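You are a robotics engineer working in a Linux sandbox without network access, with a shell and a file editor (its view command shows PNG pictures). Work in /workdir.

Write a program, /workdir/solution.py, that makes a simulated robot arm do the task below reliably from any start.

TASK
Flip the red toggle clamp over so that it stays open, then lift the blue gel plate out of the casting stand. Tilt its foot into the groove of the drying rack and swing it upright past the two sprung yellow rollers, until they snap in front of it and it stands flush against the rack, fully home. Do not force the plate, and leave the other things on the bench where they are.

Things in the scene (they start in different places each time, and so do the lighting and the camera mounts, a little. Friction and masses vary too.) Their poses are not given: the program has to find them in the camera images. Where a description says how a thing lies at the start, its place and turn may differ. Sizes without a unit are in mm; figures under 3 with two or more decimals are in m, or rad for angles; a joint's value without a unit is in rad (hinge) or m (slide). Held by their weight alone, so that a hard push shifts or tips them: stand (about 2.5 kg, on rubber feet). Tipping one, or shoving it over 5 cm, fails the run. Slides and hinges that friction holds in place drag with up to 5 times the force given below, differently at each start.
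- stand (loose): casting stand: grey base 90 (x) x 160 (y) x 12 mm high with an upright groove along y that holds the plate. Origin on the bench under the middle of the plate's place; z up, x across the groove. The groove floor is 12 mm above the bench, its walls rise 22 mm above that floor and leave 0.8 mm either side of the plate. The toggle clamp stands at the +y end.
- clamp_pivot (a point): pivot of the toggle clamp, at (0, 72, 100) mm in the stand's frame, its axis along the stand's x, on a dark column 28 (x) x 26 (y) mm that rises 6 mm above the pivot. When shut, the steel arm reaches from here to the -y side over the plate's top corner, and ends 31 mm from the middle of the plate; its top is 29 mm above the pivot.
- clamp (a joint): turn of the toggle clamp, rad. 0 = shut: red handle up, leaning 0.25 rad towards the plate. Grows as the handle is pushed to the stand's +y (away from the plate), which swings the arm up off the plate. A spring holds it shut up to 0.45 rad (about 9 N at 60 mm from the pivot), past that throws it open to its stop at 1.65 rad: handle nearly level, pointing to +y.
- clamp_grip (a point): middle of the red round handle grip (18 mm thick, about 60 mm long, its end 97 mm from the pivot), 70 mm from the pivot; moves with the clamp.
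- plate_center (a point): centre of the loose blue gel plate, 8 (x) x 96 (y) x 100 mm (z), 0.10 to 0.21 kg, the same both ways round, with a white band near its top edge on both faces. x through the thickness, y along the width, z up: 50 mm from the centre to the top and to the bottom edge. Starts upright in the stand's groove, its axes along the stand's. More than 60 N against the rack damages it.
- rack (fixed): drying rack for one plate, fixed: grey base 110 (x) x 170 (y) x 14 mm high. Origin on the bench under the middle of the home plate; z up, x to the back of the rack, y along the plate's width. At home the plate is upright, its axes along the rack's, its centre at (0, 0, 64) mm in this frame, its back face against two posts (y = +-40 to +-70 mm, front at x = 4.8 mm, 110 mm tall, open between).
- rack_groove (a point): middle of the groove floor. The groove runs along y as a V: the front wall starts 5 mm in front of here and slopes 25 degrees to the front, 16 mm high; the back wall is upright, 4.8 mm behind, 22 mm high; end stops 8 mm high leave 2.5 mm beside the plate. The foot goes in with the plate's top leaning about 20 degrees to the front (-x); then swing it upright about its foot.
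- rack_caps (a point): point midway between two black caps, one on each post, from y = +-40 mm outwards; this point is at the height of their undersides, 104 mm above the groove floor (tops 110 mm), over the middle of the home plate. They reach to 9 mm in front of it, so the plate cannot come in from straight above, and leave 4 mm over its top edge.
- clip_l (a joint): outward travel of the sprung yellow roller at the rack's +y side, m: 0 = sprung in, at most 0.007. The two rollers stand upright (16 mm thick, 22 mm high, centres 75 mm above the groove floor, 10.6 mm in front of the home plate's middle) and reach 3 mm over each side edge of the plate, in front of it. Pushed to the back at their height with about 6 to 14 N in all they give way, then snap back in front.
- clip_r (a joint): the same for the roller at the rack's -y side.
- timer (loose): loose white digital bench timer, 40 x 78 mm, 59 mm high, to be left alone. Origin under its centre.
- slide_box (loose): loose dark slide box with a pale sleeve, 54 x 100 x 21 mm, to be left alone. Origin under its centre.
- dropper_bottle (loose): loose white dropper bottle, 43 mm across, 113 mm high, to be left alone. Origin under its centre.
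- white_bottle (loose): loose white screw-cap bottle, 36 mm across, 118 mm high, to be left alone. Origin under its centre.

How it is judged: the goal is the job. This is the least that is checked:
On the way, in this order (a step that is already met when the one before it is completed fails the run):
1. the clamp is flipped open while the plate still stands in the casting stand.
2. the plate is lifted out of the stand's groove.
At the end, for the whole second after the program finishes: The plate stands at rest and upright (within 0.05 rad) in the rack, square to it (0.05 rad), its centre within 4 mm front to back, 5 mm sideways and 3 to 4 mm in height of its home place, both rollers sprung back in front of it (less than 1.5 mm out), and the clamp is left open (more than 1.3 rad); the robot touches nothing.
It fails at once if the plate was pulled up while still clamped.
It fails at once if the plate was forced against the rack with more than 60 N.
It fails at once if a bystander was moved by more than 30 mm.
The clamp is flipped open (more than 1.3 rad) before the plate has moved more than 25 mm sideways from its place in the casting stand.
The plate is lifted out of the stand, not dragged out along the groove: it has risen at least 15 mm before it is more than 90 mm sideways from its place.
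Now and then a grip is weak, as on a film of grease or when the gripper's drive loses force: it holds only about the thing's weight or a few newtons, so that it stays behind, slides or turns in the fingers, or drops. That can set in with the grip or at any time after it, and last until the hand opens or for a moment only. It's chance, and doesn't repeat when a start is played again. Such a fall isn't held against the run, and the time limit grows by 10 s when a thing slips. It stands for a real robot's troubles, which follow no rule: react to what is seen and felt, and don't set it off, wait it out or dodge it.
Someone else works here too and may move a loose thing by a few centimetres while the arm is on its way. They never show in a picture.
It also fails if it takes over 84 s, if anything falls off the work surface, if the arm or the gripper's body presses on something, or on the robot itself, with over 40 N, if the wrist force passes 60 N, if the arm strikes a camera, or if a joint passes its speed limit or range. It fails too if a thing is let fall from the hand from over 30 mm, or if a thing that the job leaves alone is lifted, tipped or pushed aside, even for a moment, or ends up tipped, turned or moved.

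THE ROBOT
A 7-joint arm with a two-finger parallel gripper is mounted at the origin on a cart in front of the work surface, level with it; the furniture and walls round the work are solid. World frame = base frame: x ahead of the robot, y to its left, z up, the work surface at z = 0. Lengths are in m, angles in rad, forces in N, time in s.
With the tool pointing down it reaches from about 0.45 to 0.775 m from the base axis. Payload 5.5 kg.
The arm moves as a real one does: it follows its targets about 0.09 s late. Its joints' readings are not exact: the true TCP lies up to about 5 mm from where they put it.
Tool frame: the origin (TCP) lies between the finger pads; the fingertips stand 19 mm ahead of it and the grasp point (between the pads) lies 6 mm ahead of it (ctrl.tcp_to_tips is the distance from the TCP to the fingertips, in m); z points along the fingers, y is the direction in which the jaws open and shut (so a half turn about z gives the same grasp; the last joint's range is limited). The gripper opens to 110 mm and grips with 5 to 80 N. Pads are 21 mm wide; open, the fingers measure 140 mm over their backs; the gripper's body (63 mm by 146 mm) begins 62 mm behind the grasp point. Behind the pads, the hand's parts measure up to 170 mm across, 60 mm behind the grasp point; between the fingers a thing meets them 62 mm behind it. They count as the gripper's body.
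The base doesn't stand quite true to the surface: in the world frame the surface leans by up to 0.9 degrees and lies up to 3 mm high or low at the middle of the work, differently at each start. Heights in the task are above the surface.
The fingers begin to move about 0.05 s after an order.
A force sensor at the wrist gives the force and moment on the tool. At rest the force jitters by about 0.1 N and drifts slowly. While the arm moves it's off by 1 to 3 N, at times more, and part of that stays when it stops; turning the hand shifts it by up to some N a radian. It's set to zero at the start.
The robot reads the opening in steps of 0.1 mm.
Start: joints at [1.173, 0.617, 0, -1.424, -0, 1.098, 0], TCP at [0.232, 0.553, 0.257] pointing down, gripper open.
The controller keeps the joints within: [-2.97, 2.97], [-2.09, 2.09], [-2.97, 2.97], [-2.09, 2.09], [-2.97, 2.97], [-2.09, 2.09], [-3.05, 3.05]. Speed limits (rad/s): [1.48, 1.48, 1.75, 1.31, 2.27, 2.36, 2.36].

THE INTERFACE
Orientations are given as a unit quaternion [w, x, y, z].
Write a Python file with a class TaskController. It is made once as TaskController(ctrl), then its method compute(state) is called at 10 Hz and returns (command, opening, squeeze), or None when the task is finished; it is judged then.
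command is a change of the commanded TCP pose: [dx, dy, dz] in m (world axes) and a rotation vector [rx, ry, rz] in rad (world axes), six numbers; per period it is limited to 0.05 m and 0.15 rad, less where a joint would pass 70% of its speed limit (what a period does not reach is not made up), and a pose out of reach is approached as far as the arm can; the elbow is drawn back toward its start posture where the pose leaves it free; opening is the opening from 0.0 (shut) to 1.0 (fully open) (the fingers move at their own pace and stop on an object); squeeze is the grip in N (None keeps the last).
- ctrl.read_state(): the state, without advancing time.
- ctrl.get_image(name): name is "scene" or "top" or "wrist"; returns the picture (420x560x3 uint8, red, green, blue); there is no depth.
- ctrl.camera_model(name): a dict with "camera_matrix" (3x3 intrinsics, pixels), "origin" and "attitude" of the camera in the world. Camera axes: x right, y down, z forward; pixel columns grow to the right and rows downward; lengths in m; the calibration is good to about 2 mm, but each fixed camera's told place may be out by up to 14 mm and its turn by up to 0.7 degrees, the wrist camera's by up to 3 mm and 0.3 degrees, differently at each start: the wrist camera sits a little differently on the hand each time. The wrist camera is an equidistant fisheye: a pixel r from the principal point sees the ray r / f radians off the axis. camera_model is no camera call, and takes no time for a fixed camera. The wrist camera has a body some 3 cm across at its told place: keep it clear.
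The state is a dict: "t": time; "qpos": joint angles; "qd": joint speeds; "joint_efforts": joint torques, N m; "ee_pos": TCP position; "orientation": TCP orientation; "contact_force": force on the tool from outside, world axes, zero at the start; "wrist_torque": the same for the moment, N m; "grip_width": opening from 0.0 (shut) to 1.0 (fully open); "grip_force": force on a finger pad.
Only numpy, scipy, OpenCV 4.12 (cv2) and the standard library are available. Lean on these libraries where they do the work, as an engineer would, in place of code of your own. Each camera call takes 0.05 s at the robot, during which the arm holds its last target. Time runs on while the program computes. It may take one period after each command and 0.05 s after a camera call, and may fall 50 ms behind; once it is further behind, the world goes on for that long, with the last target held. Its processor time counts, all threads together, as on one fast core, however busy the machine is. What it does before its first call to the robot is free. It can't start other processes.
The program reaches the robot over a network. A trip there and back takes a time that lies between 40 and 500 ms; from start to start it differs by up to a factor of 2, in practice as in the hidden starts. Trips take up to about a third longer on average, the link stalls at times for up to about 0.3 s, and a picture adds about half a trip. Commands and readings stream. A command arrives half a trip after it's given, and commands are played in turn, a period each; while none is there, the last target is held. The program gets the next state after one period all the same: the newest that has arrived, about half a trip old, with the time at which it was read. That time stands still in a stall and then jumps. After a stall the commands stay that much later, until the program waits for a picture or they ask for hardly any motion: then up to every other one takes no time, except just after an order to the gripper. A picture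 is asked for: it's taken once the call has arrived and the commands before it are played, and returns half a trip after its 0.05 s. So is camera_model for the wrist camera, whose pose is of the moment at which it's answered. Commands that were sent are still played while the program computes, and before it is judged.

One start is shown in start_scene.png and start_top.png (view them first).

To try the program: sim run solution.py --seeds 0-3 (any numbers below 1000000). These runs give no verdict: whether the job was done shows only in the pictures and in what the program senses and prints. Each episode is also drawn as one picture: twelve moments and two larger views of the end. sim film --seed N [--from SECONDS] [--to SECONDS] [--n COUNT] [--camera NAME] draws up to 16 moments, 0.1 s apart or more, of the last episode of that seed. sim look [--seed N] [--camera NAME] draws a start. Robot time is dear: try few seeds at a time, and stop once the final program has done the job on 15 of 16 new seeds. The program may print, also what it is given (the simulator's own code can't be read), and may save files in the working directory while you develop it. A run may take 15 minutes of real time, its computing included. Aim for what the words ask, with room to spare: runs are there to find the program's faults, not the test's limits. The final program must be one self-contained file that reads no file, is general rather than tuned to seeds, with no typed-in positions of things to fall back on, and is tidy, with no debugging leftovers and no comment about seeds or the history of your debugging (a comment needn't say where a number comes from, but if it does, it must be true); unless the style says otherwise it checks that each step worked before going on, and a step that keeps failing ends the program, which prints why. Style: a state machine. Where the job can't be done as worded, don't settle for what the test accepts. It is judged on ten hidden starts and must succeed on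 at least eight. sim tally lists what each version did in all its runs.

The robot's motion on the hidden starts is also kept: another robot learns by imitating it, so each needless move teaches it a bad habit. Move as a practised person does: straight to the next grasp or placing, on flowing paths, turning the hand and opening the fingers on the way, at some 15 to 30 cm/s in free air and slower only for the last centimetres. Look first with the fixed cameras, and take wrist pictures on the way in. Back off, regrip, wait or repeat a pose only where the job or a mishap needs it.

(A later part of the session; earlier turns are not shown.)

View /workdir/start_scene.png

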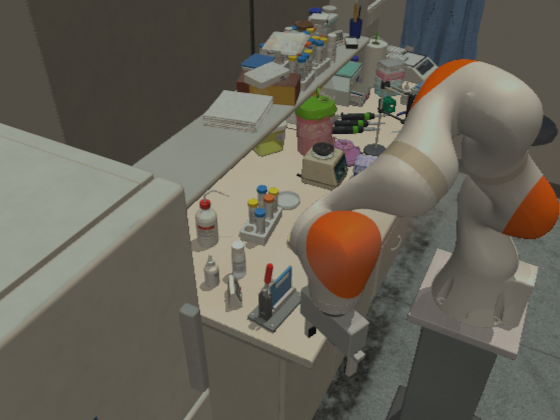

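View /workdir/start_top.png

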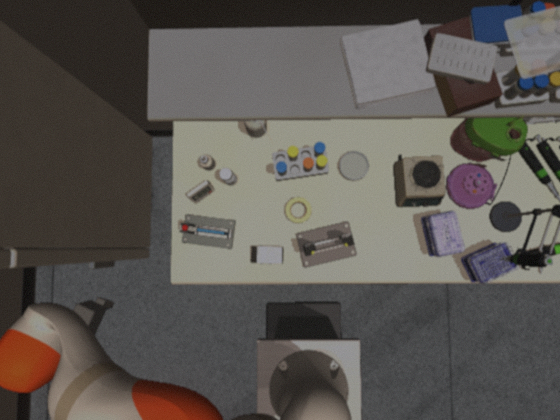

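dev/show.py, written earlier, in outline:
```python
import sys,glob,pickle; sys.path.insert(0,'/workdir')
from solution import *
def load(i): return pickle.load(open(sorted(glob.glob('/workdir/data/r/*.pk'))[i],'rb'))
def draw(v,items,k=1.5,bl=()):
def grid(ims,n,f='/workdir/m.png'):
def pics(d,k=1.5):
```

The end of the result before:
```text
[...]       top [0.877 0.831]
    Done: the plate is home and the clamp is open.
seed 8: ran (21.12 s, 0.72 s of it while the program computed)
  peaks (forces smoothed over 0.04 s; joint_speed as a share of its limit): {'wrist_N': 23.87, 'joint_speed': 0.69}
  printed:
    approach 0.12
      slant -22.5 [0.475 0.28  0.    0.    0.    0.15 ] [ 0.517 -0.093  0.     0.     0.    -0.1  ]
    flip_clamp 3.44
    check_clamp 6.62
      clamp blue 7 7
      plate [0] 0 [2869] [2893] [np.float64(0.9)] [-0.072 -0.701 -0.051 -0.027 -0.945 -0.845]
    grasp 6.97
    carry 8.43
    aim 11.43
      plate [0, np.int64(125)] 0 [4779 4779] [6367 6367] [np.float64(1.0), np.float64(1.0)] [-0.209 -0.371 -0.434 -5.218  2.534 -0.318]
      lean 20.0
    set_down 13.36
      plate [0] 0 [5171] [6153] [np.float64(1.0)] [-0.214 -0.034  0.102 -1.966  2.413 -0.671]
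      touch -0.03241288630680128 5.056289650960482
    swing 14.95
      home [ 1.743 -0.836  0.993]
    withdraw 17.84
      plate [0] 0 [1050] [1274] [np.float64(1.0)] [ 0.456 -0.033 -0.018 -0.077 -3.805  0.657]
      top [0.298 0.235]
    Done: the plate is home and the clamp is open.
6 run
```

```bash
cd /workdir; python3 - <<'E'
import sys; sys.path.insert(0,'dev')
from show import *
for i in range(-6,0):
    d=load(i); T=d['log'][-1][0]['t']
    F=[(np.linalg.norm(l[0]['contact_force']),l[0]['t'],l[3]) for l in d['log']]; print(i,T,max(F),[np.round(np.linalg.norm(s[2]['ee_pos']-d['log'][s[3]-1][1].p)*1e3,1) for s in d['shots'] if s[0]=='wrist'])
    if any(n[3] is None for n in d['notes']): grid(pics(d,1.1),3); table(d,8.5,19)
    if T>22.5: table(d,8.4,10.5); table(d,18.8,21.8)
E
```

View /workdir/m.png

```text
-6 18.1083 (np.float64(31.6900256966751), 14.2083, 'swing') [np.float64(0.0), np.float64(0.0), np.float64(0.1), np.float64(0.0), np.float64(0.1)]
-5 20.15 (np.float64(13.881360608110757), 5.2333, 'flip_clamp') [np.float64(0.0), np.float64(9.3), np.float64(0.1), np.float64(0.0), np.float64(0.0), np.float64(0.1)]
8.57 grasp  [441.  253.9 112.5] [ 0. -0. -0.] [-0.7 -1.4 -0.4] [-90.7   8.3  -3.8] 11.2 0.0 [-114.   53.   27.   56.]
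8.68 carry  [441.  253.9 112.5] [ 0.  -0.1  0.1] [-0.6 -1.6 -0. ] [-87.4   9.9  -1.2] 7.7 40.0 [-114.   53.   27.   56.]
8.78 carry  [441.  253.9 112.5] [ 0.  -0.1  1.5] [-0.8 -1.6  0.5] [-83.   12.4  -1.8] 7.7 40.0 [-114.   53.   27.   56.]
8.87 carry  [441.  253.9 112.5] [ 0.  -0.1  6.5] [-0.9 -1.5  0.3] [-82.4  11.7  -0.8] 7.7 40.0 [-114.   53.   27.   56.]
8.97 carry  [441.  253.9 112.5] [-0.  -0.2 15.7] [-0.5 -1.2 -1.9] [-104.3   10.3   -4.4] 7.7 40.0 [-114.   53.   27.   56.]
9.07 carry  [441.  253.9 113.3] [-0.  -0.2 29.5] [-0.3 -1.6 -3.3] [-116.7   10.4   -4.4] 7.7 40.0 [-114.   53.   27.   56.]
9.18 carry  [440.9 253.8 116.7] [-0.1 -1.  46.7] [-0.7 -2.  -3.7] [-119.8   12.3   -3.3] 7.7 40.0 [-114.   52.   27.   57.]
9.28 carry  [440.9 253.8 123.9] [-0.4 -6.6 61.6] [-0.5 -1.9 -4.1] [-120.7    9.3   -5.5] 7.7 40.0 [-115.   52.   28.   58.]
9.38 carry  [440.9 253.7 137.2] [ -0.9 -20.3  67. ] [-0.  -1.8 -5.3] [-121.6   11.2   -3.6] 7.7 40.0 [-115.   51.   29.   60.]
9.47 carry  [440.9 253.2 153.6] [ -1.7 -39.6  66. ] [-0.9  0.1 -3.6] [-111.1    8.7   -3.7] 7.7 40.0 [-115.   50.   31.   62.]
9.58 carry  [440.8 249.2 176.6] [ -2.4 -57.   57.7] [-0.5  1.1 -2.4] [-94.   11.2  -3.7] 7.7 40.0 [-115.   48.   34.   65.]
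9.68 carry  [440.3 238.7 196.6] [ -2.8 -68.1  51.5] [-0.6  0.6 -2. ] [-93.9  11.6  -2.6] 7.7 40.0 [-115.   47.   37.   67.]
9.78 carry  [439.7 221.4 213.3] [ -3.1 -73.6  44.6] [-0.5 -0.3 -1.4] [-107.6   10.7   -3.9] 7.7 40.0 [-115.   45.   40.   67.]
9.87 carry  [439.1 204.4 225.9] [ -3.5 -81.1  36.1] [-0.9 -0.9 -2.8] [-110.1   11.    -1.8] 7.7 40.0 [-115.   44.   43.   67.]
9.98 carry  [438.1 179.3 242.4] [ -3.6 -81.8  20.3] [-1.  -1.1 -2.2] [-105.7   10.7   -1.4] 7.7 40.0 [-115.   43.   47.   66.]
10.07 carry  [437.4 158.8 252.9] [ -3.9 -87.1   9.8] [-0.9 -0.6  0.1] [-102.6   10.5   -0.9] 7.7 40.0 [-115.   42.   49.   66.]
10.18 carry  [436.4 135.1 259.7] [ -4.  -89.1   3. ] [-0.1 -1.4 -0.9] [-104.4   10.6   -2.2] 7.7 40.0 [-115.   41.   52.   64.]
10.28 carry  [435.4 110.  262.1] [ -4.  -89.9   0.6] [-0.6 -1.5 -1.4] [-110.4   11.2   -3.9] 7.7 40.0 [-115.   40.   54.   62.]
10.38 carry  [434.3  84.3 262.6] [ -4.  -90.    0.1] [-1.3 -1.3 -2.7] [-112.6   12.7   -1.7] 7.7 40.0 [-114.   40.   56.   60.]
10.47 carry  [433.2  58.5 262.6] [ -4.  -90.1   0.1] [-0.8 -0.6 -1.8] [-111.1   12.1   -2.2] 7.7 40.0 [-114.   39.   58.   58.]
10.57 carry  [432.2  32.7 262.6] [ -4.1 -89.4  -0.5] [-0.7 -2.6 -1.8] [-111.5   13.9   -1.8] 7.7 40.0 [-113.   38.   60.   56.]
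10.68 carry  [431.    4.7 262.7] [ -4.6 -81.1  -5. ] [-0.6 -2.5 -3.9] [-112.5   14.5   -2.5] 7.7 40.0 [-112.   37.   62.   54.]
10.78 carry  [430.1 -18.9 262.6] [ -6.3 -67.2 -17. ] [-0.6 -2.7 -3.1] [-111.8   14.2   -3.9] 7.7 40.0 [-111.   36.   64.   52.]
10.87 carry  [429.1 -42.2 262.4] [ -8.7 -45.7 -34.7] [-0.4 -2.3 -1.9] [-111.2   13.1   -3.7] 7.7 40.0 [-110.   35.   65.   51.]
10.97 carry  [427.5 -66.5 259.5] [-10.8 -21.1 -51.4] [-0.7 -4.7 -0.1] [-119.1   12.6   -6.1] 7.7 40.0 [-108.   34.   67.   49.]
11.07 carry  [425.2 -80.9 250.9] [-12.2  -6.3 -62.2] [-1.  -3.8  0.1] [-120.1   14.5   -4.3] 7.7 40.0 [-108.   34.   66.   47.]
11.17 carry  [422.5 -86.5 237.4] [-12.6  -0.5 -65.3] [ 0.9 -3.  -1.1] [-117.    16.6   -5.1] 7.7 40.0 [-109.   35.   64.   44.]
11.28 carry  [418.7 -87.7 217.4] [-10.6   0.9 -55.1] [-1.5 -2.9 -1.4] [-112.7   21.1   -4.3] 7.7 40.0 [-111.   36.   61.   41.]
11.38 carry  [415.  -87.4 198.1] [ -7.4   0.7 -38.7] [-1.  -1.5 -3.6] [-112.5   25.5   -2.6] 7.7 40.0 [-112.   37.   58.   38.]
11.47 carry  [411.6 -87.  180.3] [ -4.1   0.4 -21.1] [-1.2 -1.8 -3.1] [-118.1   29.    -3.5] 7.7 40.0 [-114.   39.   56.   35.]
11.57 aim    [409.  -86.8 167.4] [-1.5  0.1 -8.1] [-0.8 -2.3 -4.7] [-118.8   30.7   -1.7] 7.7 40.0 [-115.   40.   54.   32.]
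12.20 aim    [407.5 -86.7 159.2] [-0.   0.   1.6] [-0.6 -1.6 -2.4] [-108.8   29.    -6. ] 7.7 40.0 [-115.   41.   52.   31.]
12.22 aim    [407.5 -86.7 159.2] [-0.   0.   6.5] [-0.6 -1.6 -2.3] [-108.8   30.8   -4. ] 7.7 40.0 [-115.   41.   52.   31.]
12.39 aim    [407.5 -86.6 159.3] [-0.  -0.  13.5] [-0.7 -1.6 -2.2] [-109.6   29.9   -3.5] 7.7 40.0 [-115.   41.   52.   31.]
12.48 aim    [407.5 -86.7 159.3] [-0.   0.  18.3] [-0.5 -1.6 -2.4] [-112.7   31.1   -3.9] 7.7 40.0 [-115.   41.   52.   31.]
12.59 aim    [407.5 -86.6 160.2] [-0. -0. 19.] [-0.2 -2.1 -3.1] [-114.4   29.9   -3.5] 7.7 40.0 [-115.   41.   52.   31.]
12.68 aim    [407.5 -86.6 163.1] [ 0.  -0.  16.1] [-0.9 -1.8 -3.2] [-111.4   33.    -5.1] 7.7 40.0 [-115.   40.   53.   31.]
12.79 aim    [407.5 -86.6 169.4] [ 0.  -0.   9.7] [-1.4 -1.8 -2. ] [-108.3   29.3   -4. ] 7.7 40.0 [-115.   40.   53.   32.]
13.41 aim    [407.5 -86.7 179.2] [ 0.6  0.2 -0.9] [-0.6 -1.9 -2.7] [-110.3   30.8   -5.5] 7.7 40.0 [-115.   39.   54.   33.]
13.50 aim    [407.5 -86.6 179.2] [ 2.5  0.8 -4. ] [-0.6 -1.8 -2.7] [-110.8   30.3   -4.5] 7.7 40.0 [-115.   39.   54.   33.]
13.61 aim    [407.5 -86.7 179.1] [ 5.8  1.8 -9.4] [-0.4 -1.8 -2.4] [-110.2   30.5   -4.2] 7.7 40.0 [-115.   39.   54.   33.]
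13.71 aim    [407.9 -86.5 178.5] [  9.3   2.9 -15.4] [-0.8 -1.9 -2.2] [-109.6   31.7   -1.9] 7.7 40.0 [-115.   39.   54.   33.]
13.81 aim    [409.4 -86.1 176.2] [ 11.9   3.6 -19.9] [-0.2 -2.  -1.3] [-107.4   33.2   -5.4] 7.7 40.0 [-115.   40.   53.   32.]
13.92 aim    [412.5 -85.1 171.3] [ 12.8   3.8 -21.8] [-1.  -2.1 -2.2] [-108.7   41.1   -5. ] 7.7 40.0 [-116.   42.   51.   29.]
14.01 aim    [415.8 -84.1 165.7] [ 13.4   3.7 -23. ] [-1.  -1.5 -2.5] [-108.6   43.1   -5.8] 7.7 40.0 [-117.   44.   50.   26.]
14.11 aim    [419.8 -82.9 159.1] [ 12.9   3.1 -22.3] [-1.4 -1.6 -1.7] [-109.5   48.8   -4.7] 7.7 40.0 [-118.   46.   47.   22.]
14.22 aim    [424.  -81.6 151.8] [ 11.6   1.9 -19.8] [-0.6 -1.4 -1.7] [-108.1   55.7   -4.4] 7.7 40.0 [-118.   48.   45.   17.]
14.31 aim    [427.4 -80.8 145.9] [ 10.8   0.9 -18.1] [-1.  -0.8 -2. ] [-106.6   60.3   -4. ] 7.7 40.0 [-119.   51.   43.   14.]
14.40 aim    [430.7 -80.1 140.2] [  9.7  -0.  -15.9] [-1.3 -1.7 -2.6] [-105.4   64.3   -6.6] 7.7 40.0 [-119.   52.   42.   11.]
14.51 aim    [434.1 -79.8 134.4] [  7.6  -0.4 -12.2] [-0.6 -1.4 -2.5] [-107.1   66.9   -4.9] 7.7 40.0 [-119.   53.   41.    9.]
14.61 aim    [436.9 -79.9 129.9] [ 5.2 -0.4 -8.3] [-0.  -1.8 -2.2] [-105.3   66.4   -3.5] 7.7 40.0 [-119.   54.   40.    8.]
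14.71 aim    [439.3 -80.  126. ] [ 2.8 -0.2 -4.5] [ 0.5 -2.1 -2.7] [-108.9   65.9   -7.3] 7.7 40.0 [-118.   54.   40.    8.]
14.81 set_do [440.9 -80.1 123.3] [ 1.1 -0.1 -2. ] [ 0.2 -1.7 -2.7] [-109.    64.6   -8. ] 7.7 40.0 [-118.   54.   39.    8.]
15.26 set_do [442.  -80.2 121.6] [ 0.3 -0.5 -2.3] [-0.1 -1.6 -2.2] [-106.8   65.2   -4.6] 7.7 40.0 [-118.   54.   39.    8.]
15.35 set_do [442.  -80.2 121.6] [ 0.8 -0.7 -4.3] [-0.4 -1.6 -2. ] [-105.1   63.5   -6.7] 7.9 7.0 [-118.   54.   39.    8.]
15.45 set_do [442.1 -80.3 121.3] [ 1.4 -0.7 -5.9] [-0.5 -1.4 -1.9] [-104.9   63.8   -4.3] 7.9 7.0 [-118.   54.   39.    8.]
15.55 set_do [442.3 -80.6 119.9] [ 1.9 -0.5 -6.3] [-0.8 -1.6 -1.5] [-94.8  64.9  -0.9] 7.9 7.0 [-118.   54.   39.    8.]
15.65 set_do [442.7 -80.8 118. ] [ 2.1 -0.3 -6.3] [-0.6 -1.4  0.7] [-76.   41.   -5.7] 7.9 7.0 [-118.   54.   39.    8.]
15.75 set_do [443.3 -81.  116.1] [ 2.  -0.2 -5.6] [-0.1 -1.7  0.5] [-76.6  37.9 -11.2] 7.9 7.0 [-118.   54.   38.    7.]
15.85 set_do [444.  -81.  114.3] [ 1.6 -0.2 -4.5] [ 0.2 -1.9  0.4] [-74.6  32.5 -11.2] 7.9 7.0 [-118.   54.   38.    7.]
15.95 swing  [444.7 -81.1 112.5] [ 0.9 -0.1 -2.7] [-0.2 -1.9  0.5] [-76.9  28.5 -13.9] 8.0 7.0 [-117.   54.   38.    7.]
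16.05 swing  [445.2 -81.1 111.1] [ 1.  -0.1 -0.8] [-0.  -1.8  0.6] [-79.   28.4 -13.2] 8.0 7.0 [-117.   54.   38.    7.]
16.15 swing  [445.5 -81.2 110.2] [ 2.2 -0.2  1. ] [ 0.2 -1.9  1.8] [-68.9  10.4 -16.4] 7.9 14.0 [-117.   54.   38.    7.]
16.25 swing  [445.7 -81.2 110. ] [ 4.1 -0.4  1.9] [ 0.1 -1.9  1.8] [-67.6  10.3 -15.9] 7.9 14.0 [-117.   54.   38.    7.]
16.35 swing  [446.1 -81.3 110.2] [ 6.  -0.4  2.3] [-0.6 -1.8 -0.3] [-88.   35.7 -11.5] 7.9 14.0 [-117.   53.   38.    8.]
16.46 swing  [447.3 -81.4 110.9] [ 7.  -0.5  2.2] [-0.6 -1.6 -2.1] [-105.2   62.4   -2.9] 7.9 14.0 [-116.   52.   39.   10.]
16.55 swing  [449.  -81.4 111.6] [ 7.7 -0.7  2. ] [-1.6 -0.6 -2.1] [-91.5  85.7  11.1] 7.9 14.0 [-116.   51.   39.   12.]
16.65 swing  [451.  -81.5 112.2] [ 7.9 -0.8  1.8] [-4.1 -1.4 -3. ] [-103.5  129.5   42.9] 7.9 14.0 [-115.   50.   40.   15.]
16.75 swing  [453.3 -81.7 112.8] [ 8.  -0.8  1.6] [-3.6 -1.3 -3.1] [-101.7  110.1   32.8] 7.9 14.0 [-114.   48.   41.   17.]
16.85 swing  [455.6 -81.9 113.3] [ 8.  -0.8  1.4] [-2.6 -0.7 -2.2] [-103.4   92.8   24.3] 7.9 14.0 [-113.   46.   42.   20.]
16.96 swing  [458.1 -82.1 113.8] [ 7.8 -0.7  1.2] [-1.9 -1.2 -1.8] [-98.7  70.1   9.9] 7.9 14.0 [-111.   45.   44.   23.]
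17.04 swing  [460.1 -82.3 114.2] [ 8.1 -0.7  1. ] [-1.5 -1.6 -2.5] [-95.8  50.6   3.5] 7.9 14.0 [-110.   44.   45.   25.]
17.05 swing  [460.3 -82.3 114.2] [10.3 -0.9  1.1] [-1.4 -1.4 -2.1] [-94.7  52.1   4.9] 7.9 14.0 [-110.   44.   45.   25.]
17.25 swing  [464.9 -82.7 114.9] [ 7.9 -0.7  0.6] [-0.  -1.3 -1.9] [-100.    36.9   -1.1] 7.9 14.0 [-108.   42.   47.   30.]
17.36 swing  [466.1 -82.8 115. ] [ 8.3 -0.7  0.5] [-1.8 -1.2 -1.6] [-97.8  28.3  -2.3] 7.9 14.0 [-108.   41.   48.   31.]
17.46 swing  [467.9 -83.  115.2] [ 7.5 -0.6  0.3] [-0.7 -1.5 -2.4] [-102.7   23.9   -4.1] 7.9 14.0 [-107.   40.   49.   33.]
17.55 swing  [470.1 -83.1 115.3] [ 6.4 -0.5  0.2] [ 0.2 -1.5 -2.5] [-108.5   18.2   -7. ] 7.9 14.0 [-105.   39.   50.   35.]
17.65 swing  [472.4 -83.4 115.5] [ 5.1 -0.4  0. ] [ 0.9 -1.7 -2.2] [-107.9   -3.2  -20.7] 7.9 14.0 [-104.   38.   51.   37.]
17.75 swing  [474.2 -83.5 115.5] [ 4.3 -0.3 -0.1] [ 3.4 -1.9 -1.9] [-110.2  -35.5  -40.3] 7.9 14.0 [-103.   37.   52.   38.]
17.85 swing  [475.5 -83.6 115.6] [ 3.5 -0.3 -0.1] [ 3.6 -1.6 -1.8] [-105.5  -50.1  -47.2] 7.9 14.0 [-103.   36.   52.   40.]
17.95 swing  [476.5 -83.8 115.6] [ 2.5 -0.1 -0.1] [ 3.5 -1.7 -2. ] [-108.   -50.5  -52.2] 7.9 14.0 [-102.   36.   53.   41.]
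18.04 swing  [477.5 -83.8 115.5] [ 1.6 -0.1 -0.1] [ 2.8 -1.7 -2. ] [-103.8  -33.6  -41.1] 7.9 14.0 [-102.   35.   53.   41.]
18.15 swing  [478.3 -83.9 115.5] [ 0.7 -0.  -0.1] [ 0.1 -2.2 -0.6] [-97.9   3.  -10.8] 7.9 14.0 [-101.   34.   54.   42.]
18.25 swing  [478.9 -83.9 115.5] [ 0.1  0.  -0.1] [-0.4 -2.3 -0. ] [-98.    8.4  -4.5] 7.9 14.0 [-101.   34.   54.   43.]
18.35 swing  [479.1 -83.9 115.5] [-0.1  0.  -0. ] [-0.5 -2.3  0.4] [-98.4   6.9  -6.6] 7.9 14.0 [-101.   34.   54.   43.]
18.45 swing  [479.1 -83.9 115.5] [-0.1  0.  -0. ] [-0.5 -2.2 -0.2] [-100.8    2.8   -6.3] 7.9 14.0 [-101.   33.   54.   43.]
18.55 swing  [479.1 -83.9 115.5] [-0.1  0.  -0. ] [-0.3 -2.  -0.4] [-100.8    2.7   -8.3] 7.9 14.0 [-101.   33.   54.   44.]
18.65 swing  [479.1 -83.9 115.5] [-0.1  0.  -0. ] [-0.4 -2.  -0.4] [-99.6   2.9  -7.4] 7.9 14.0 [-101.   33.   54.   44.]
18.76 swing  [479.1 -83.9 115.5] [-0.1  0.  -0. ] [-0.2 -1.9 -0.4] [-99.4   1.5  -6.6] 7.9 14.0 [-101.   33.   54.   44.]
18.85 withdr [479.1 -83.9 115.5] [-0.1  0.  -0. ] [-0.4 -2.  -0.1] [-98.6   2.  -10. ] 7.9 14.0 [-101.   33.   53.   44.]
18.95 withdr [479.1 -83.9 115.5] [-0.1  0.  -0. ] [-0.5 -2.  -0.1] [-100.1    3.8   -9. ] 7.9 14.0 [-101.   32.   53.   44.]
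-4 17.55 (np.float64(26.379619794988635), 14.25, 'swing') [np.float64(0.0), np.float64(0.1), np.float64(0.1), np.float64(0.0), np.float64(0.1)]
-3 20.225 (np.float64(26.725046788087234), 16.325, 'swing') [np.float64(0.0), np.float64(0.1), np.float64(0.1), np.float64(0.0), np.float64(0.1)]
-2 22.7083 (np.float64(29.90265860926164), 19.5167, 'swing') [np.float64(0.0), np.float64(0.0), np.float64(0.0), np.float64(0.1), np.float64(0.0), np.float64(0.1)]
8.43 grasp  [ 525.8 -112.5   92. ] [ 0.1 -0.  -0.8] [-0.5  0.3 -0.5] [-0.8  1.9  0.4] 30.0 0.0 [-99.   2.  38. -96.]
8.53 grasp  [ 525.9 -112.5   91.3] [ 0.  -0.  -0.1] [-0.2  0.2  0. ] [-1.1  2.3  0.7] 30.0 0.0 [-99.   2.  38. -96.]
8.63 carry  [ 525.9 -112.5   91.2] [ 0.  -0.   0.1] [-1.4  0.1  1.3] [ 3.6 38.2 -6. ] 7.9 7.1 [-99.   2.  38. -96.]
8.73 carry  [ 525.9 -112.5   91.1] [-0.   0.   1.4] [-0.3 -0.2  0.1] [-1.   3.2 -0.1] 7.7 40.0 [-99.   2.  38. -96.]
8.82 carry  [ 525.9 -112.5   91.1] [-0.1 -0.   6.1] [-0.  -0.2 -0.2] [-0.6  1.6 -0. ] 7.7 40.0 [-99.   2.  38. -96.]
8.93 carry  [ 525.9 -112.5   91.2] [-0.1 -0.  14.9] [-0.  -0.1 -0.7] [-0.8  1.9 -1.2] 7.9 5.7 [-99.   2.  38. -96.]
9.03 carry  [ 525.9 -112.5   92.3] [-0.2 -0.  27.8] [-0.   0.3 -1.3] [-0.3 -3.9 -1.3] 7.9 5.4 [-99.   2.  38. -95.]
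9.13 carry  [ 525.8 -112.5   96. ] [-0.4 -0.1 44.2] [ 0.5 -0.1 -2.1] [-1.7 -3.4 -0.4] 7.9 5.4 [-99.   2.  39. -95.]
9.22 carry  [ 525.7 -112.5  102.8] [-0.5 -0.1 61.8] [ 0.3  0.3 -2.8] [-1.8 -5.4  0.7] 7.9 5.4 [-99.   1.  39. -95.]
9.33 carry  [ 525.6 -112.6  115.9] [-0.7 -0.1 74.2] [ 0.2 -0.2 -2.8] [-3.  -2.7  0.1] 7.9 5.4 [-98.   1.  41. -95.]
9.43 carry  [ 525.5 -112.6  132.3] [-0.8 -0.  83.2] [-0.6  0.  -2.1] [ 0.4  1.7 -1.4] 7.1 0.0 [-98.   1.  43. -95.]
9.53 carry  [ 525.4 -112.6  154.9] [-0.9  0.1 75.8] [-0.5  0.2 -0.3] [-1.1  1.9  0.3] 0.8 0.0 [-98.   1.  45. -95.]
9.63 carry  [ 525.2 -112.7  181.9] [-0.8  0.1 56.4] [-0.4  0.7  0.3] [ 0.1  2.1 -2.8] 0.4 0.0 [-97.   1.  48. -95.]
9.72 carry  [ 525.1 -112.7  205. ] [-0.6  0.1 35.9] [-0.1 -0.1  2.3] [-0.7  2.  -0.4] 0.4 0.0 [-97.   1.  51. -95.]
9.83 carry  [ 524.9 -112.6  225.3] [-0.4  0.1 15.5] [-0.3  0.3  2.2] [ 1.2  2.2 -1.2] 0.4 0.0 [-96.   1.  54. -95.]
9.93 carry  [ 524.7 -112.6  234.9] [-0.   0.   3.9] [ 0.1 -0.5  1.6] [0.5 2.  0.3] 0.4 0.0 [-95.   1.  55. -95.]
10.03 carry  [ 524.6 -112.6  239.8] [ 0.5 -0.  -8. ] [-0.4  0.3  0.8] [-0.1  1.7  0.3] 0.4 0.0 [-95.   1.  55. -95.]
10.13 carry  [ 524.5 -112.5  240.7] [  0.7  -0.1 -21.4] [-0.2  0.3  0.4] [0.8 2.5 0.5] 26.3 0.0 [-95.   1.  56. -95.]
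10.23 carry  [ 524.7 -112.6  239.2] [  0.6  -0.  -34.9] [-0.1  0.6  1. ] [ 0.6  3.1 -1. ] 42.8 0.0 [-95.   1.  55. -95.]
10.33 carry  [ 525.1 -112.6  233.7] [  0.2   0.  -44.5] [-0.4 -0.   1.2] [-1.1  0.4  0.7] 44.7 0.0 [-95.   1.  55. -95.]
10.43 carry  [ 525.3 -112.6  224. ] [  0.    0.  -49.7] [0.1 0.1 1.2] [-1.7  0.7  0.4] 45.0 0.0 [-96.   1.  54. -95.]
18.82 set_do [514.5 234.8  96.3] [ 1.1  0.2 -2.9] [-0.2  0.3 -0.9] [-11.8  61.5   2.2] 7.9 7.0 [-110.  -10.   11.  -65.]
18.92 set_do [515.  234.9  95. ] [ 0.8  0.2 -2.2] [-0.8  0.3 -1. ] [-11.2  61.   -0.2] 7.9 7.0 [-109.  -10.   11.  -65.]
19.01 set_do [515.2 234.9  94.3] [ 0.8  0.2 -2.1] [-0.6 -0.1 -1.4] [-14.7  61.9   2.1] 7.9 7.0 [-109.  -10.   11.  -65.]
19.11 set_do [515.5 235.   93.6] [ 0.8  0.2 -2.1] [-0.3 -0.1 -1.2] [-12.6  62.1   0.5] 7.9 7.0 [-109.  -10.   11.  -65.]
19.22 swing  [515.9 235.1  93.2] [ 0.4  0.1 -1.6] [-4.8 -2.2 12.8] [-26.   47.9  -6.2] 7.9 7.0 [-109.   -9.   11.  -66.]
19.32 swing  [516.3 235.2  92.7] [ 0.5  0.1 -0.7] [-4.7 -1.6 13.6] [-20.8  38.1  -5.2] 7.9 7.0 [-109.   -9.   11.  -66.]
19.42 swing  [516.7 235.4  92.2] [1.3 0.2 0.5] [-7.9 -2.9 26.8] [-31.9   3.8 -16.2] 7.9 14.0 [-109.   -9.   11.  -66.]
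19.52 swing  [516.8 235.4  92.2] [2.8 0.5 1.1] [-10.2  -3.5  27.9] [-42.9  27.6 -17.9] 7.9 14.0 [-109.   -9.   11.  -66.]
19.62 swing  [517.1 235.4  92.5] [4.2 0.8 1.4] [-5.6 -2.1 17.3] [-24.9   7.4 -14. ] 7.9 14.0 [-109.   -9.   11.  -66.]
19.71 swing  [517.9 235.6  92.9] [5.1 1.1 1.4] [-1.3 -0.7  7.1] [ -9.9   3.7 -10.1] 7.9 14.0 [-108.   -9.   13.  -67.]
19.81 swing  [519.2 235.8  93.3] [5.6 1.2 1.4] [-1.5 -0.8  4.4] [-12.8  16.2  -5.5] 7.9 14.0 [-107.   -9.   14.  -67.]
19.91 swing  [520.7 236.1  93.7] [5.9 1.3 1.3] [-3.1 -0.9  4.9] [-13.9  36.   -1.8] 7.9 14.0 [-106.   -8.   17.  -68.]
20.02 swing  [522.7 236.5  94.3] [5.7 1.3 1.1] [-1.8 -1.   4.5] [-11.7  14.6  -4.9] 7.9 14.0 [-104.   -8.   19.  -69.]
20.12 swing  [524.6 236.9  94.7] [5.7 1.3 0.9] [-0.8 -0.4  4.3] [-17.4  -3.8  -6.5] 7.9 14.0 [-103.   -7.   22.  -70.]
20.21 swing  [526.2 237.2  95.1] [5.8 1.4 0.8] [ 0.2 -1.5  5. ] [-37.7 -12.8  -7.8] 7.9 14.0 [-102.   -7.   24.  -71.]
20.32 swing  [528.2 237.5  95.4] [5.7 1.5 0.6] [-0.8 -3.5  4.6] [-56.7  -7.2  -6.3] 7.9 14.0 [-100.   -6.   26.  -71.]
20.42 swing  [530.  237.8  95.7] [5.7 1.6 0.5] [-0.3 -4.2  4.8] [-72.7 -14.7  -6.4] 7.9 14.0 [-99.  -6.  28. -72.]
20.51 swing  [531.6 238.1  95.9] [5.8 1.6 0.4] [-0.2 -5.4  4.5] [-78.9 -16.8  -6. ] 7.9 14.0 [-97.  -6.  31. -73.]
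20.61 swing  [533.4 238.5  96.1] [5.2 1.5 0.2] [ 0.4 -5.7  4.3] [-87.5 -20.7  -4.4] 7.9 14.0 [-96.  -5.  33. -73.]
20.70 swing  [535.1 238.8  96.2] [4.4 1.4 0.1] [ 0.2 -6.   4.2] [-87.5 -23.7  -3.1] 7.9 14.0 [-95.  -5.  35. -74.]
20.82 swing  [537.2 239.4  96.4] [ 3.1  1.  -0.1] [ 2.1 -2.4  4.5] [-43.2 -30.1  -3.9] 7.9 14.0 [-93.  -4.  37. -75.]
20.92 swing  [538.7 239.9  96.5] [ 2.5  0.7 -0.2] [ 2.9 -1.1  2.7] [-25.1 -47.4  -2.8] 7.9 14.0 [-92.  -4.  39. -75.]
21.02 swing  [539.7 240.1  96.5] [ 2.2  0.6 -0.2] [ 3.6 -0.6  1.8] [-13.  -57.8  -3.6] 7.9 14.0 [-91.  -4.  40. -75.]
21.12 swing  [540.5 240.3  96.5] [ 1.8  0.5 -0.3] [ 3.5 -1.   2. ] [-15.1 -61.4  -2.5] 7.9 14.0 [-90.  -3.  41. -76.]
21.22 swing  [541.3 240.4  96.5] [ 1.1  0.4 -0.2] [ 2.3 -2.3  3.2] [-29.3 -35.5  -9.6] 7.9 14.0 [-89.  -3.  42. -76.]
21.31 swing  [542.  240.6  96.5] [ 0.4  0.3 -0.2] [ 1.2 -1.8  4.4] [-21.5  -8.4  -5.7] 7.9 14.0 [-89.  -3.  43. -76.]
21.41 swing  [542.4 240.7  96.5] [-0.1  0.2 -0.2] [ 0.1 -2.1  5.9] [-32.    1.7  -0.5] 7.9 14.0 [-88.  -3.  43. -76.]
21.52 withdr [542.6 240.8  96.5] [-0.2  0.1 -0.2] [-0.3 -1.5  5.7] [-22.4   3.4   2.5] 7.9 14.0 [-88.  -3.  44. -76.]
21.62 withdr [542.6 240.8  96.5] [-0.2  0.  -0.2] [-0.2 -1.7  5.4] [-21.1   1.5   1. ] 7.9 14.0 [-88.  -3.  44. -76.]
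21.72 withdr [542.6 240.8  96.5] [-0.2  0.  -0.2] [-0.2 -1.6  5.5] [-19.5   2.    0.2] 7.7 40.0 [-88.  -3.  44. -76.]
-1 19.25 (np.float64(24.069583715897796), 15.2417, 'swing') [np.float64(0.0), np.float64(0.7), np.float64(0.1), np.float64(0.0), np.float64(0.1)]
```

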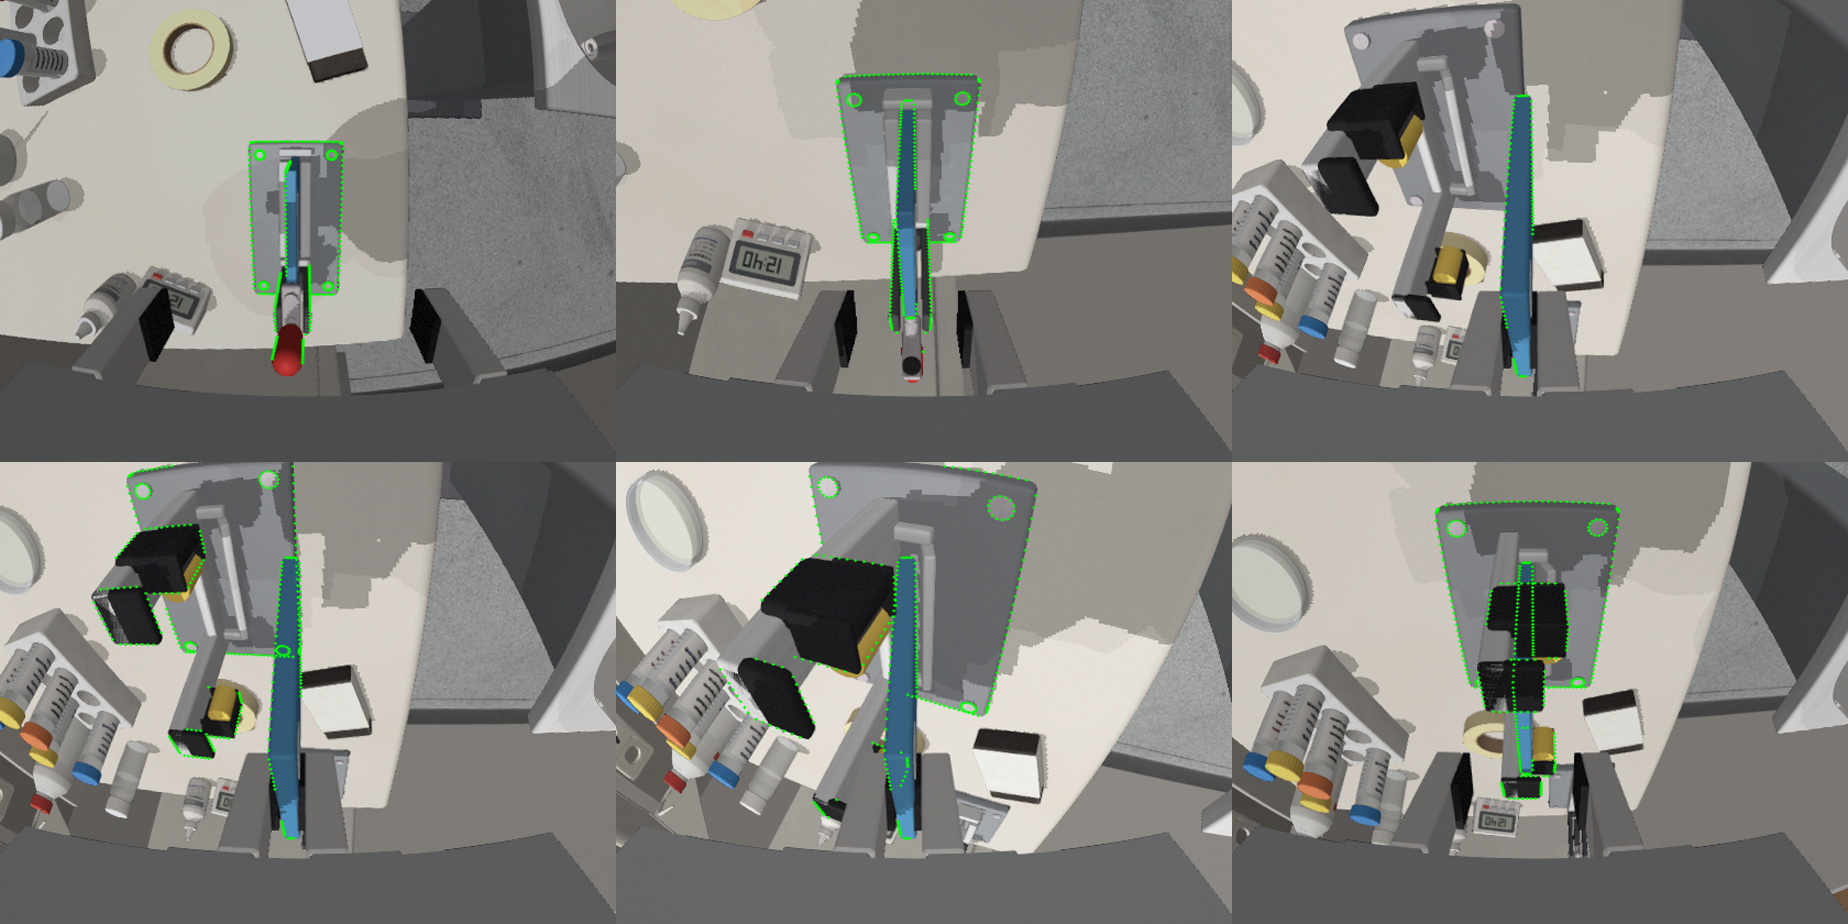

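```bash
cd /workdir; python3 - <<'E'
import sys; sys.path.insert(0,'dev')
from show import *
np.set_printoptions(precision=2)
table(load(-4),13.9,16.8)
d=load(-5); K=d['models']['wrist']['camera_matrix']; N=d['notes']
n=[n for n in N if n[3] is None][0]; pl=N[N.index(n)-1][3]; true=[m for m in N if len(m[2])>13 and m[3] is not None][0][3]
v=View(d['shots'][n[0]][1],K,n[1],True); bl=hand_shape(8,n[4])+plate_shape(pl)
print(true.twist()*1e3)
for sc,o in v.search_base(rack_shape(),(.475,-.09,0),(.075,.075),-.1+np.arange(-.3,.31,.05),2.5e-3):
    p,f=v.fit(rack_shape(),o,ON_BENCH,bl,reaches=(8,5,3,2,2)); print(round(sc,2),o.twist()*1e3,p.twist()*1e3,round(f,2))
print(v.fit(rack_shape(),true,ON_BENCH,bl)[1])
E
```

```text
13.95 set_do [483.97 -86.61 109.02] [ 0.65 -0.14 -1.97] [ 0.14  0.55 -1.4 ] [115.93  30.11  -0.26] 7.9 7.0 [-113.  -41.   30.  -24.]
14.05 swing  [484.15 -86.78 108.5 ] [ 0.52  0.02 -1.41] [-2.33  1.43  9.83] [  0.98  26.58 -27.15] 7.9 7.0 [-113.  -41.   30.  -24.]
14.15 swing  [484.37 -86.97 108.05] [ 0.91  0.11 -0.5 ] [-2.98  2.19 13.19] [-36.06  26.37 -35.62] 7.9 7.0 [-113.  -41.   30.  -24.]
14.25 swing  [484.57 -87.13 107.7 ] [2.16 0.02 0.68] [-5.95  4.61 25.28] [-138.15   28.7   -56.26] 7.9 14.0 [-113.  -41.   30.  -24.]
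14.35 swing  [484.72 -87.24 107.72] [ 4.03 -0.21  1.31] [-4.71  2.63 21.74] [-138.2     7.68  -45.03] 7.9 14.0 [-113.  -41.   30.  -25.]
14.45 swing  [485.35 -87.24 107.99] [ 5.57 -0.6   1.57] [-2.14 -0.23 13.02] [-71.37  -2.84 -27.14] 7.9 14.0 [-113.  -40.   30.  -25.]
14.55 swing  [486.74 -87.38 108.53] [ 6.37 -0.83  1.52] [-0.1  -1.3   5.87] [-12.06 -10.23  -8.93] 7.9 14.0 [-112.  -40.   31.  -27.]
14.65 swing  [488.63 -87.69 109.12] [ 6.67 -0.9   1.36] [-2.   -0.46  4.37] [ 17.37  20.85 -28.37] 7.9 14.0 [-111.  -39.   33.  -29.]
14.74 swing  [490.48 -88.04 109.59] [ 7.03 -0.94  1.27] [-3.12 -0.52  4.51] [ 18.39  27.63 -32.65] 7.9 14.0 [-110.  -38.   34.  -31.]
14.85 swing  [492.9  -88.48 110.18] [ 6.83 -0.89  1.01] [-1.73 -1.3   5.83] [ -4.1    8.67 -22.61] 7.9 14.0 [-109.  -37.   36.  -34.]
14.95 swing  [495.15 -88.89 110.66] [ 6.8  -0.87  0.79] [-0.9  -1.47  6.74] [-22.68 -10.24 -10.44] 7.9 14.0 [-108.  -36.   37.  -36.]
15.05 swing  [497.36 -89.35 111.09] [ 6.83 -0.8   0.58] [-0.86 -3.58  6.73] [-49.25  -6.08 -12.32] 7.9 14.0 [-106.  -35.   39.  -38.]
15.15 swing  [499.53 -89.83 111.44] [ 6.9  -0.71  0.38] [-1.24 -4.16  6.85] [-63.78  -3.4  -11.77] 7.9 14.0 [-105.  -34.   40.  -40.]
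15.25 swing  [501.73 -90.28 111.75] [ 6.94 -0.65  0.17] [-0.99 -5.15  8.07] [-79.81  -2.93  -8.46] 8.0 14.0 [-104.  -33.   42.  -42.]
15.35 swing  [503.97 -90.71 111.99] [ 6.86 -0.6  -0.02] [-1.16 -5.9   8.79] [-93.04  -1.15  -6.68] 8.0 14.0 [-103.  -33.   44.  -44.]
15.44 swing  [505.95 -91.1  112.17] [ 6.37 -0.48 -0.21] [-1.43 -5.44  9.8 ] [-106.21   -2.2    -3.95] 8.0 14.0 [-102.  -32.   45.  -46.]
15.55 swing  [508.31 -91.52 112.32] [ 5.03 -0.24 -0.38] [-0.02 -6.46 10.24] [-122.55  -20.01   14.59] 8.0 14.0 [-100.  -31.   47.  -48.]
15.64 swing  [510.49 -91.78 112.43] [ 3.85 -0.16 -0.52] [ 3.22 -4.49 12.29] [-114.81  -50.75   31.38] 7.9 14.0 [-99. -30.  48. -49.]
15.75 swing  [512.35 -92.05 112.47] [ 2.99 -0.06 -0.6 ] [ 3.3  -4.7  12.21] [-122.33  -50.27   38.37] 7.9 14.0 [-98. -30.  49. -51.]
15.85 swing  [513.49 -92.26 112.48] [ 2.79 -0.02 -0.65] [ 3.55 -5.36 12.99] [-131.74  -47.88   43.44] 7.9 14.0 [-98. -30.  50. -51.]
15.95 swing  [514.51 -92.42 112.47] [ 2.25  0.06 -0.66] [ 3.78 -5.01 12.78] [-128.98  -43.7    43.27] 7.9 14.0 [-97. -29.  51. -52.]
16.04 swing  [515.36 -92.61 112.45] [ 1.43  0.24 -0.65] [ 2.08 -5.19 13.63] [-128.7   -23.55   26.79] 7.9 14.0 [-96. -29.  51. -53.]
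16.15 swing  [516.29 -92.81 112.43] [ 0.51  0.44 -0.63] [ 0.47 -4.   16.12] [-134.36    6.46    9.1 ] 7.9 14.0 [-96. -29.  52. -53.]
16.25 swing  [516.76 -92.95 112.44] [ 0.03  0.58 -0.64] [-0.27 -4.58 16.78] [-155.28   13.11    6.86] 7.9 14.0 [-96. -28.  52. -54.]
16.35 withdr [516.9  -92.91 112.43] [-0.11  0.54 -0.63] [-0.18 -4.47 16.79] [-149.41   13.64    5.74] 7.9 14.0 [-95. -28.  52. -54.]
16.45 withdr [516.93 -92.93 112.44] [-0.13  0.56 -0.64] [-0.12 -4.1  16.93] [-146.99   13.46    6.4 ] 7.9 14.0 [-95. -28.  52. -54.]
16.55 withdr [516.95 -92.86 112.36] [-0.15  0.49 -0.56] [-0.11 -1.24  0.88] [ 76.18 -15.21  -0.48] 9.4 0.0 [-95. -28.  52. -54.]
16.65 withdr [516.84 -92.41 111.87] [-0.03  0.13  0.07] [0.36 0.45 0.14] [ 86.12 -18.39  -1.54] 26.7 0.0 [-95. -28.  52. -54.]
16.75 withdr [516.83 -92.39 111.84] [0.26 1.51 2.05] [0.18 0.3  0.52] [ 86.79 -19.42  -0.36] 29.6 0.0 [-95. -28.  52. -54.]
[480.07 -80.62   4.15  -0.04  -5.97 -82.47]
0.35 [475. -85.   0.   0.   0. -50.] [477.55 -82.22   0.05   7.57   5.87  -5.93] 0.34
0.26 [ 545.  -55.    0.    0.    0. -250.] [ 542.41  -58.18    4.41    4.25   -1.13 -262.45] 0.11
0.25 [477.5 -65.    0.    0.    0.  -50. ] [480.53 -64.76  -2.55  -9.34   8.35 -51.66] 0.18
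0.25 [ 542.5  -42.5    0.     0.     0.  -400. ] [ 543.15  -42.36    1.05   -1.1     4.82 -412.32] 0.14
0.25 [445.  -82.5   0.    0.    0.  -50. ] [445.02 -82.33   0.36  -0.57   6.01 -97.33] 0.12
0.24 [532.5 -87.5   0.    0.    0.  -50. ] [534.93 -85.61  -5.11  -0.9    3.14  10.22] 0.13
0.23 [512.5 -85.    0.    0.    0.    0. ] [511.83 -83.73  -2.41  -0.89  -1.66  47.09] 0.14
0.22 [ 415.   -77.5    0.     0.     0.  -100. ] [415.7  -80.3    0.33  -3.03   2.67 -96.84] 0.17
0.22 [ 502.5  -87.5    0.     0.     0.  -100. ] [501.05 -87.56  -3.49   0.84  -1.72 -89.72] 0.15
0.22 [535. -35.   0.   0.   0.   0.] [533.12 -35.17  -0.41  12.86   2.   -16.55] 0.15
0.2 [535. -65.   0.   0.   0. -50.] [535.23 -64.42   0.65  -4.55   4.04 -55.57] 0.13
0.18 [ 515. -140.    0.    0.    0.    0.] [ 521.27 -131.31   -9.74   -7.63   -2.38   -1.85] 0.22
0.9018181818181819
```

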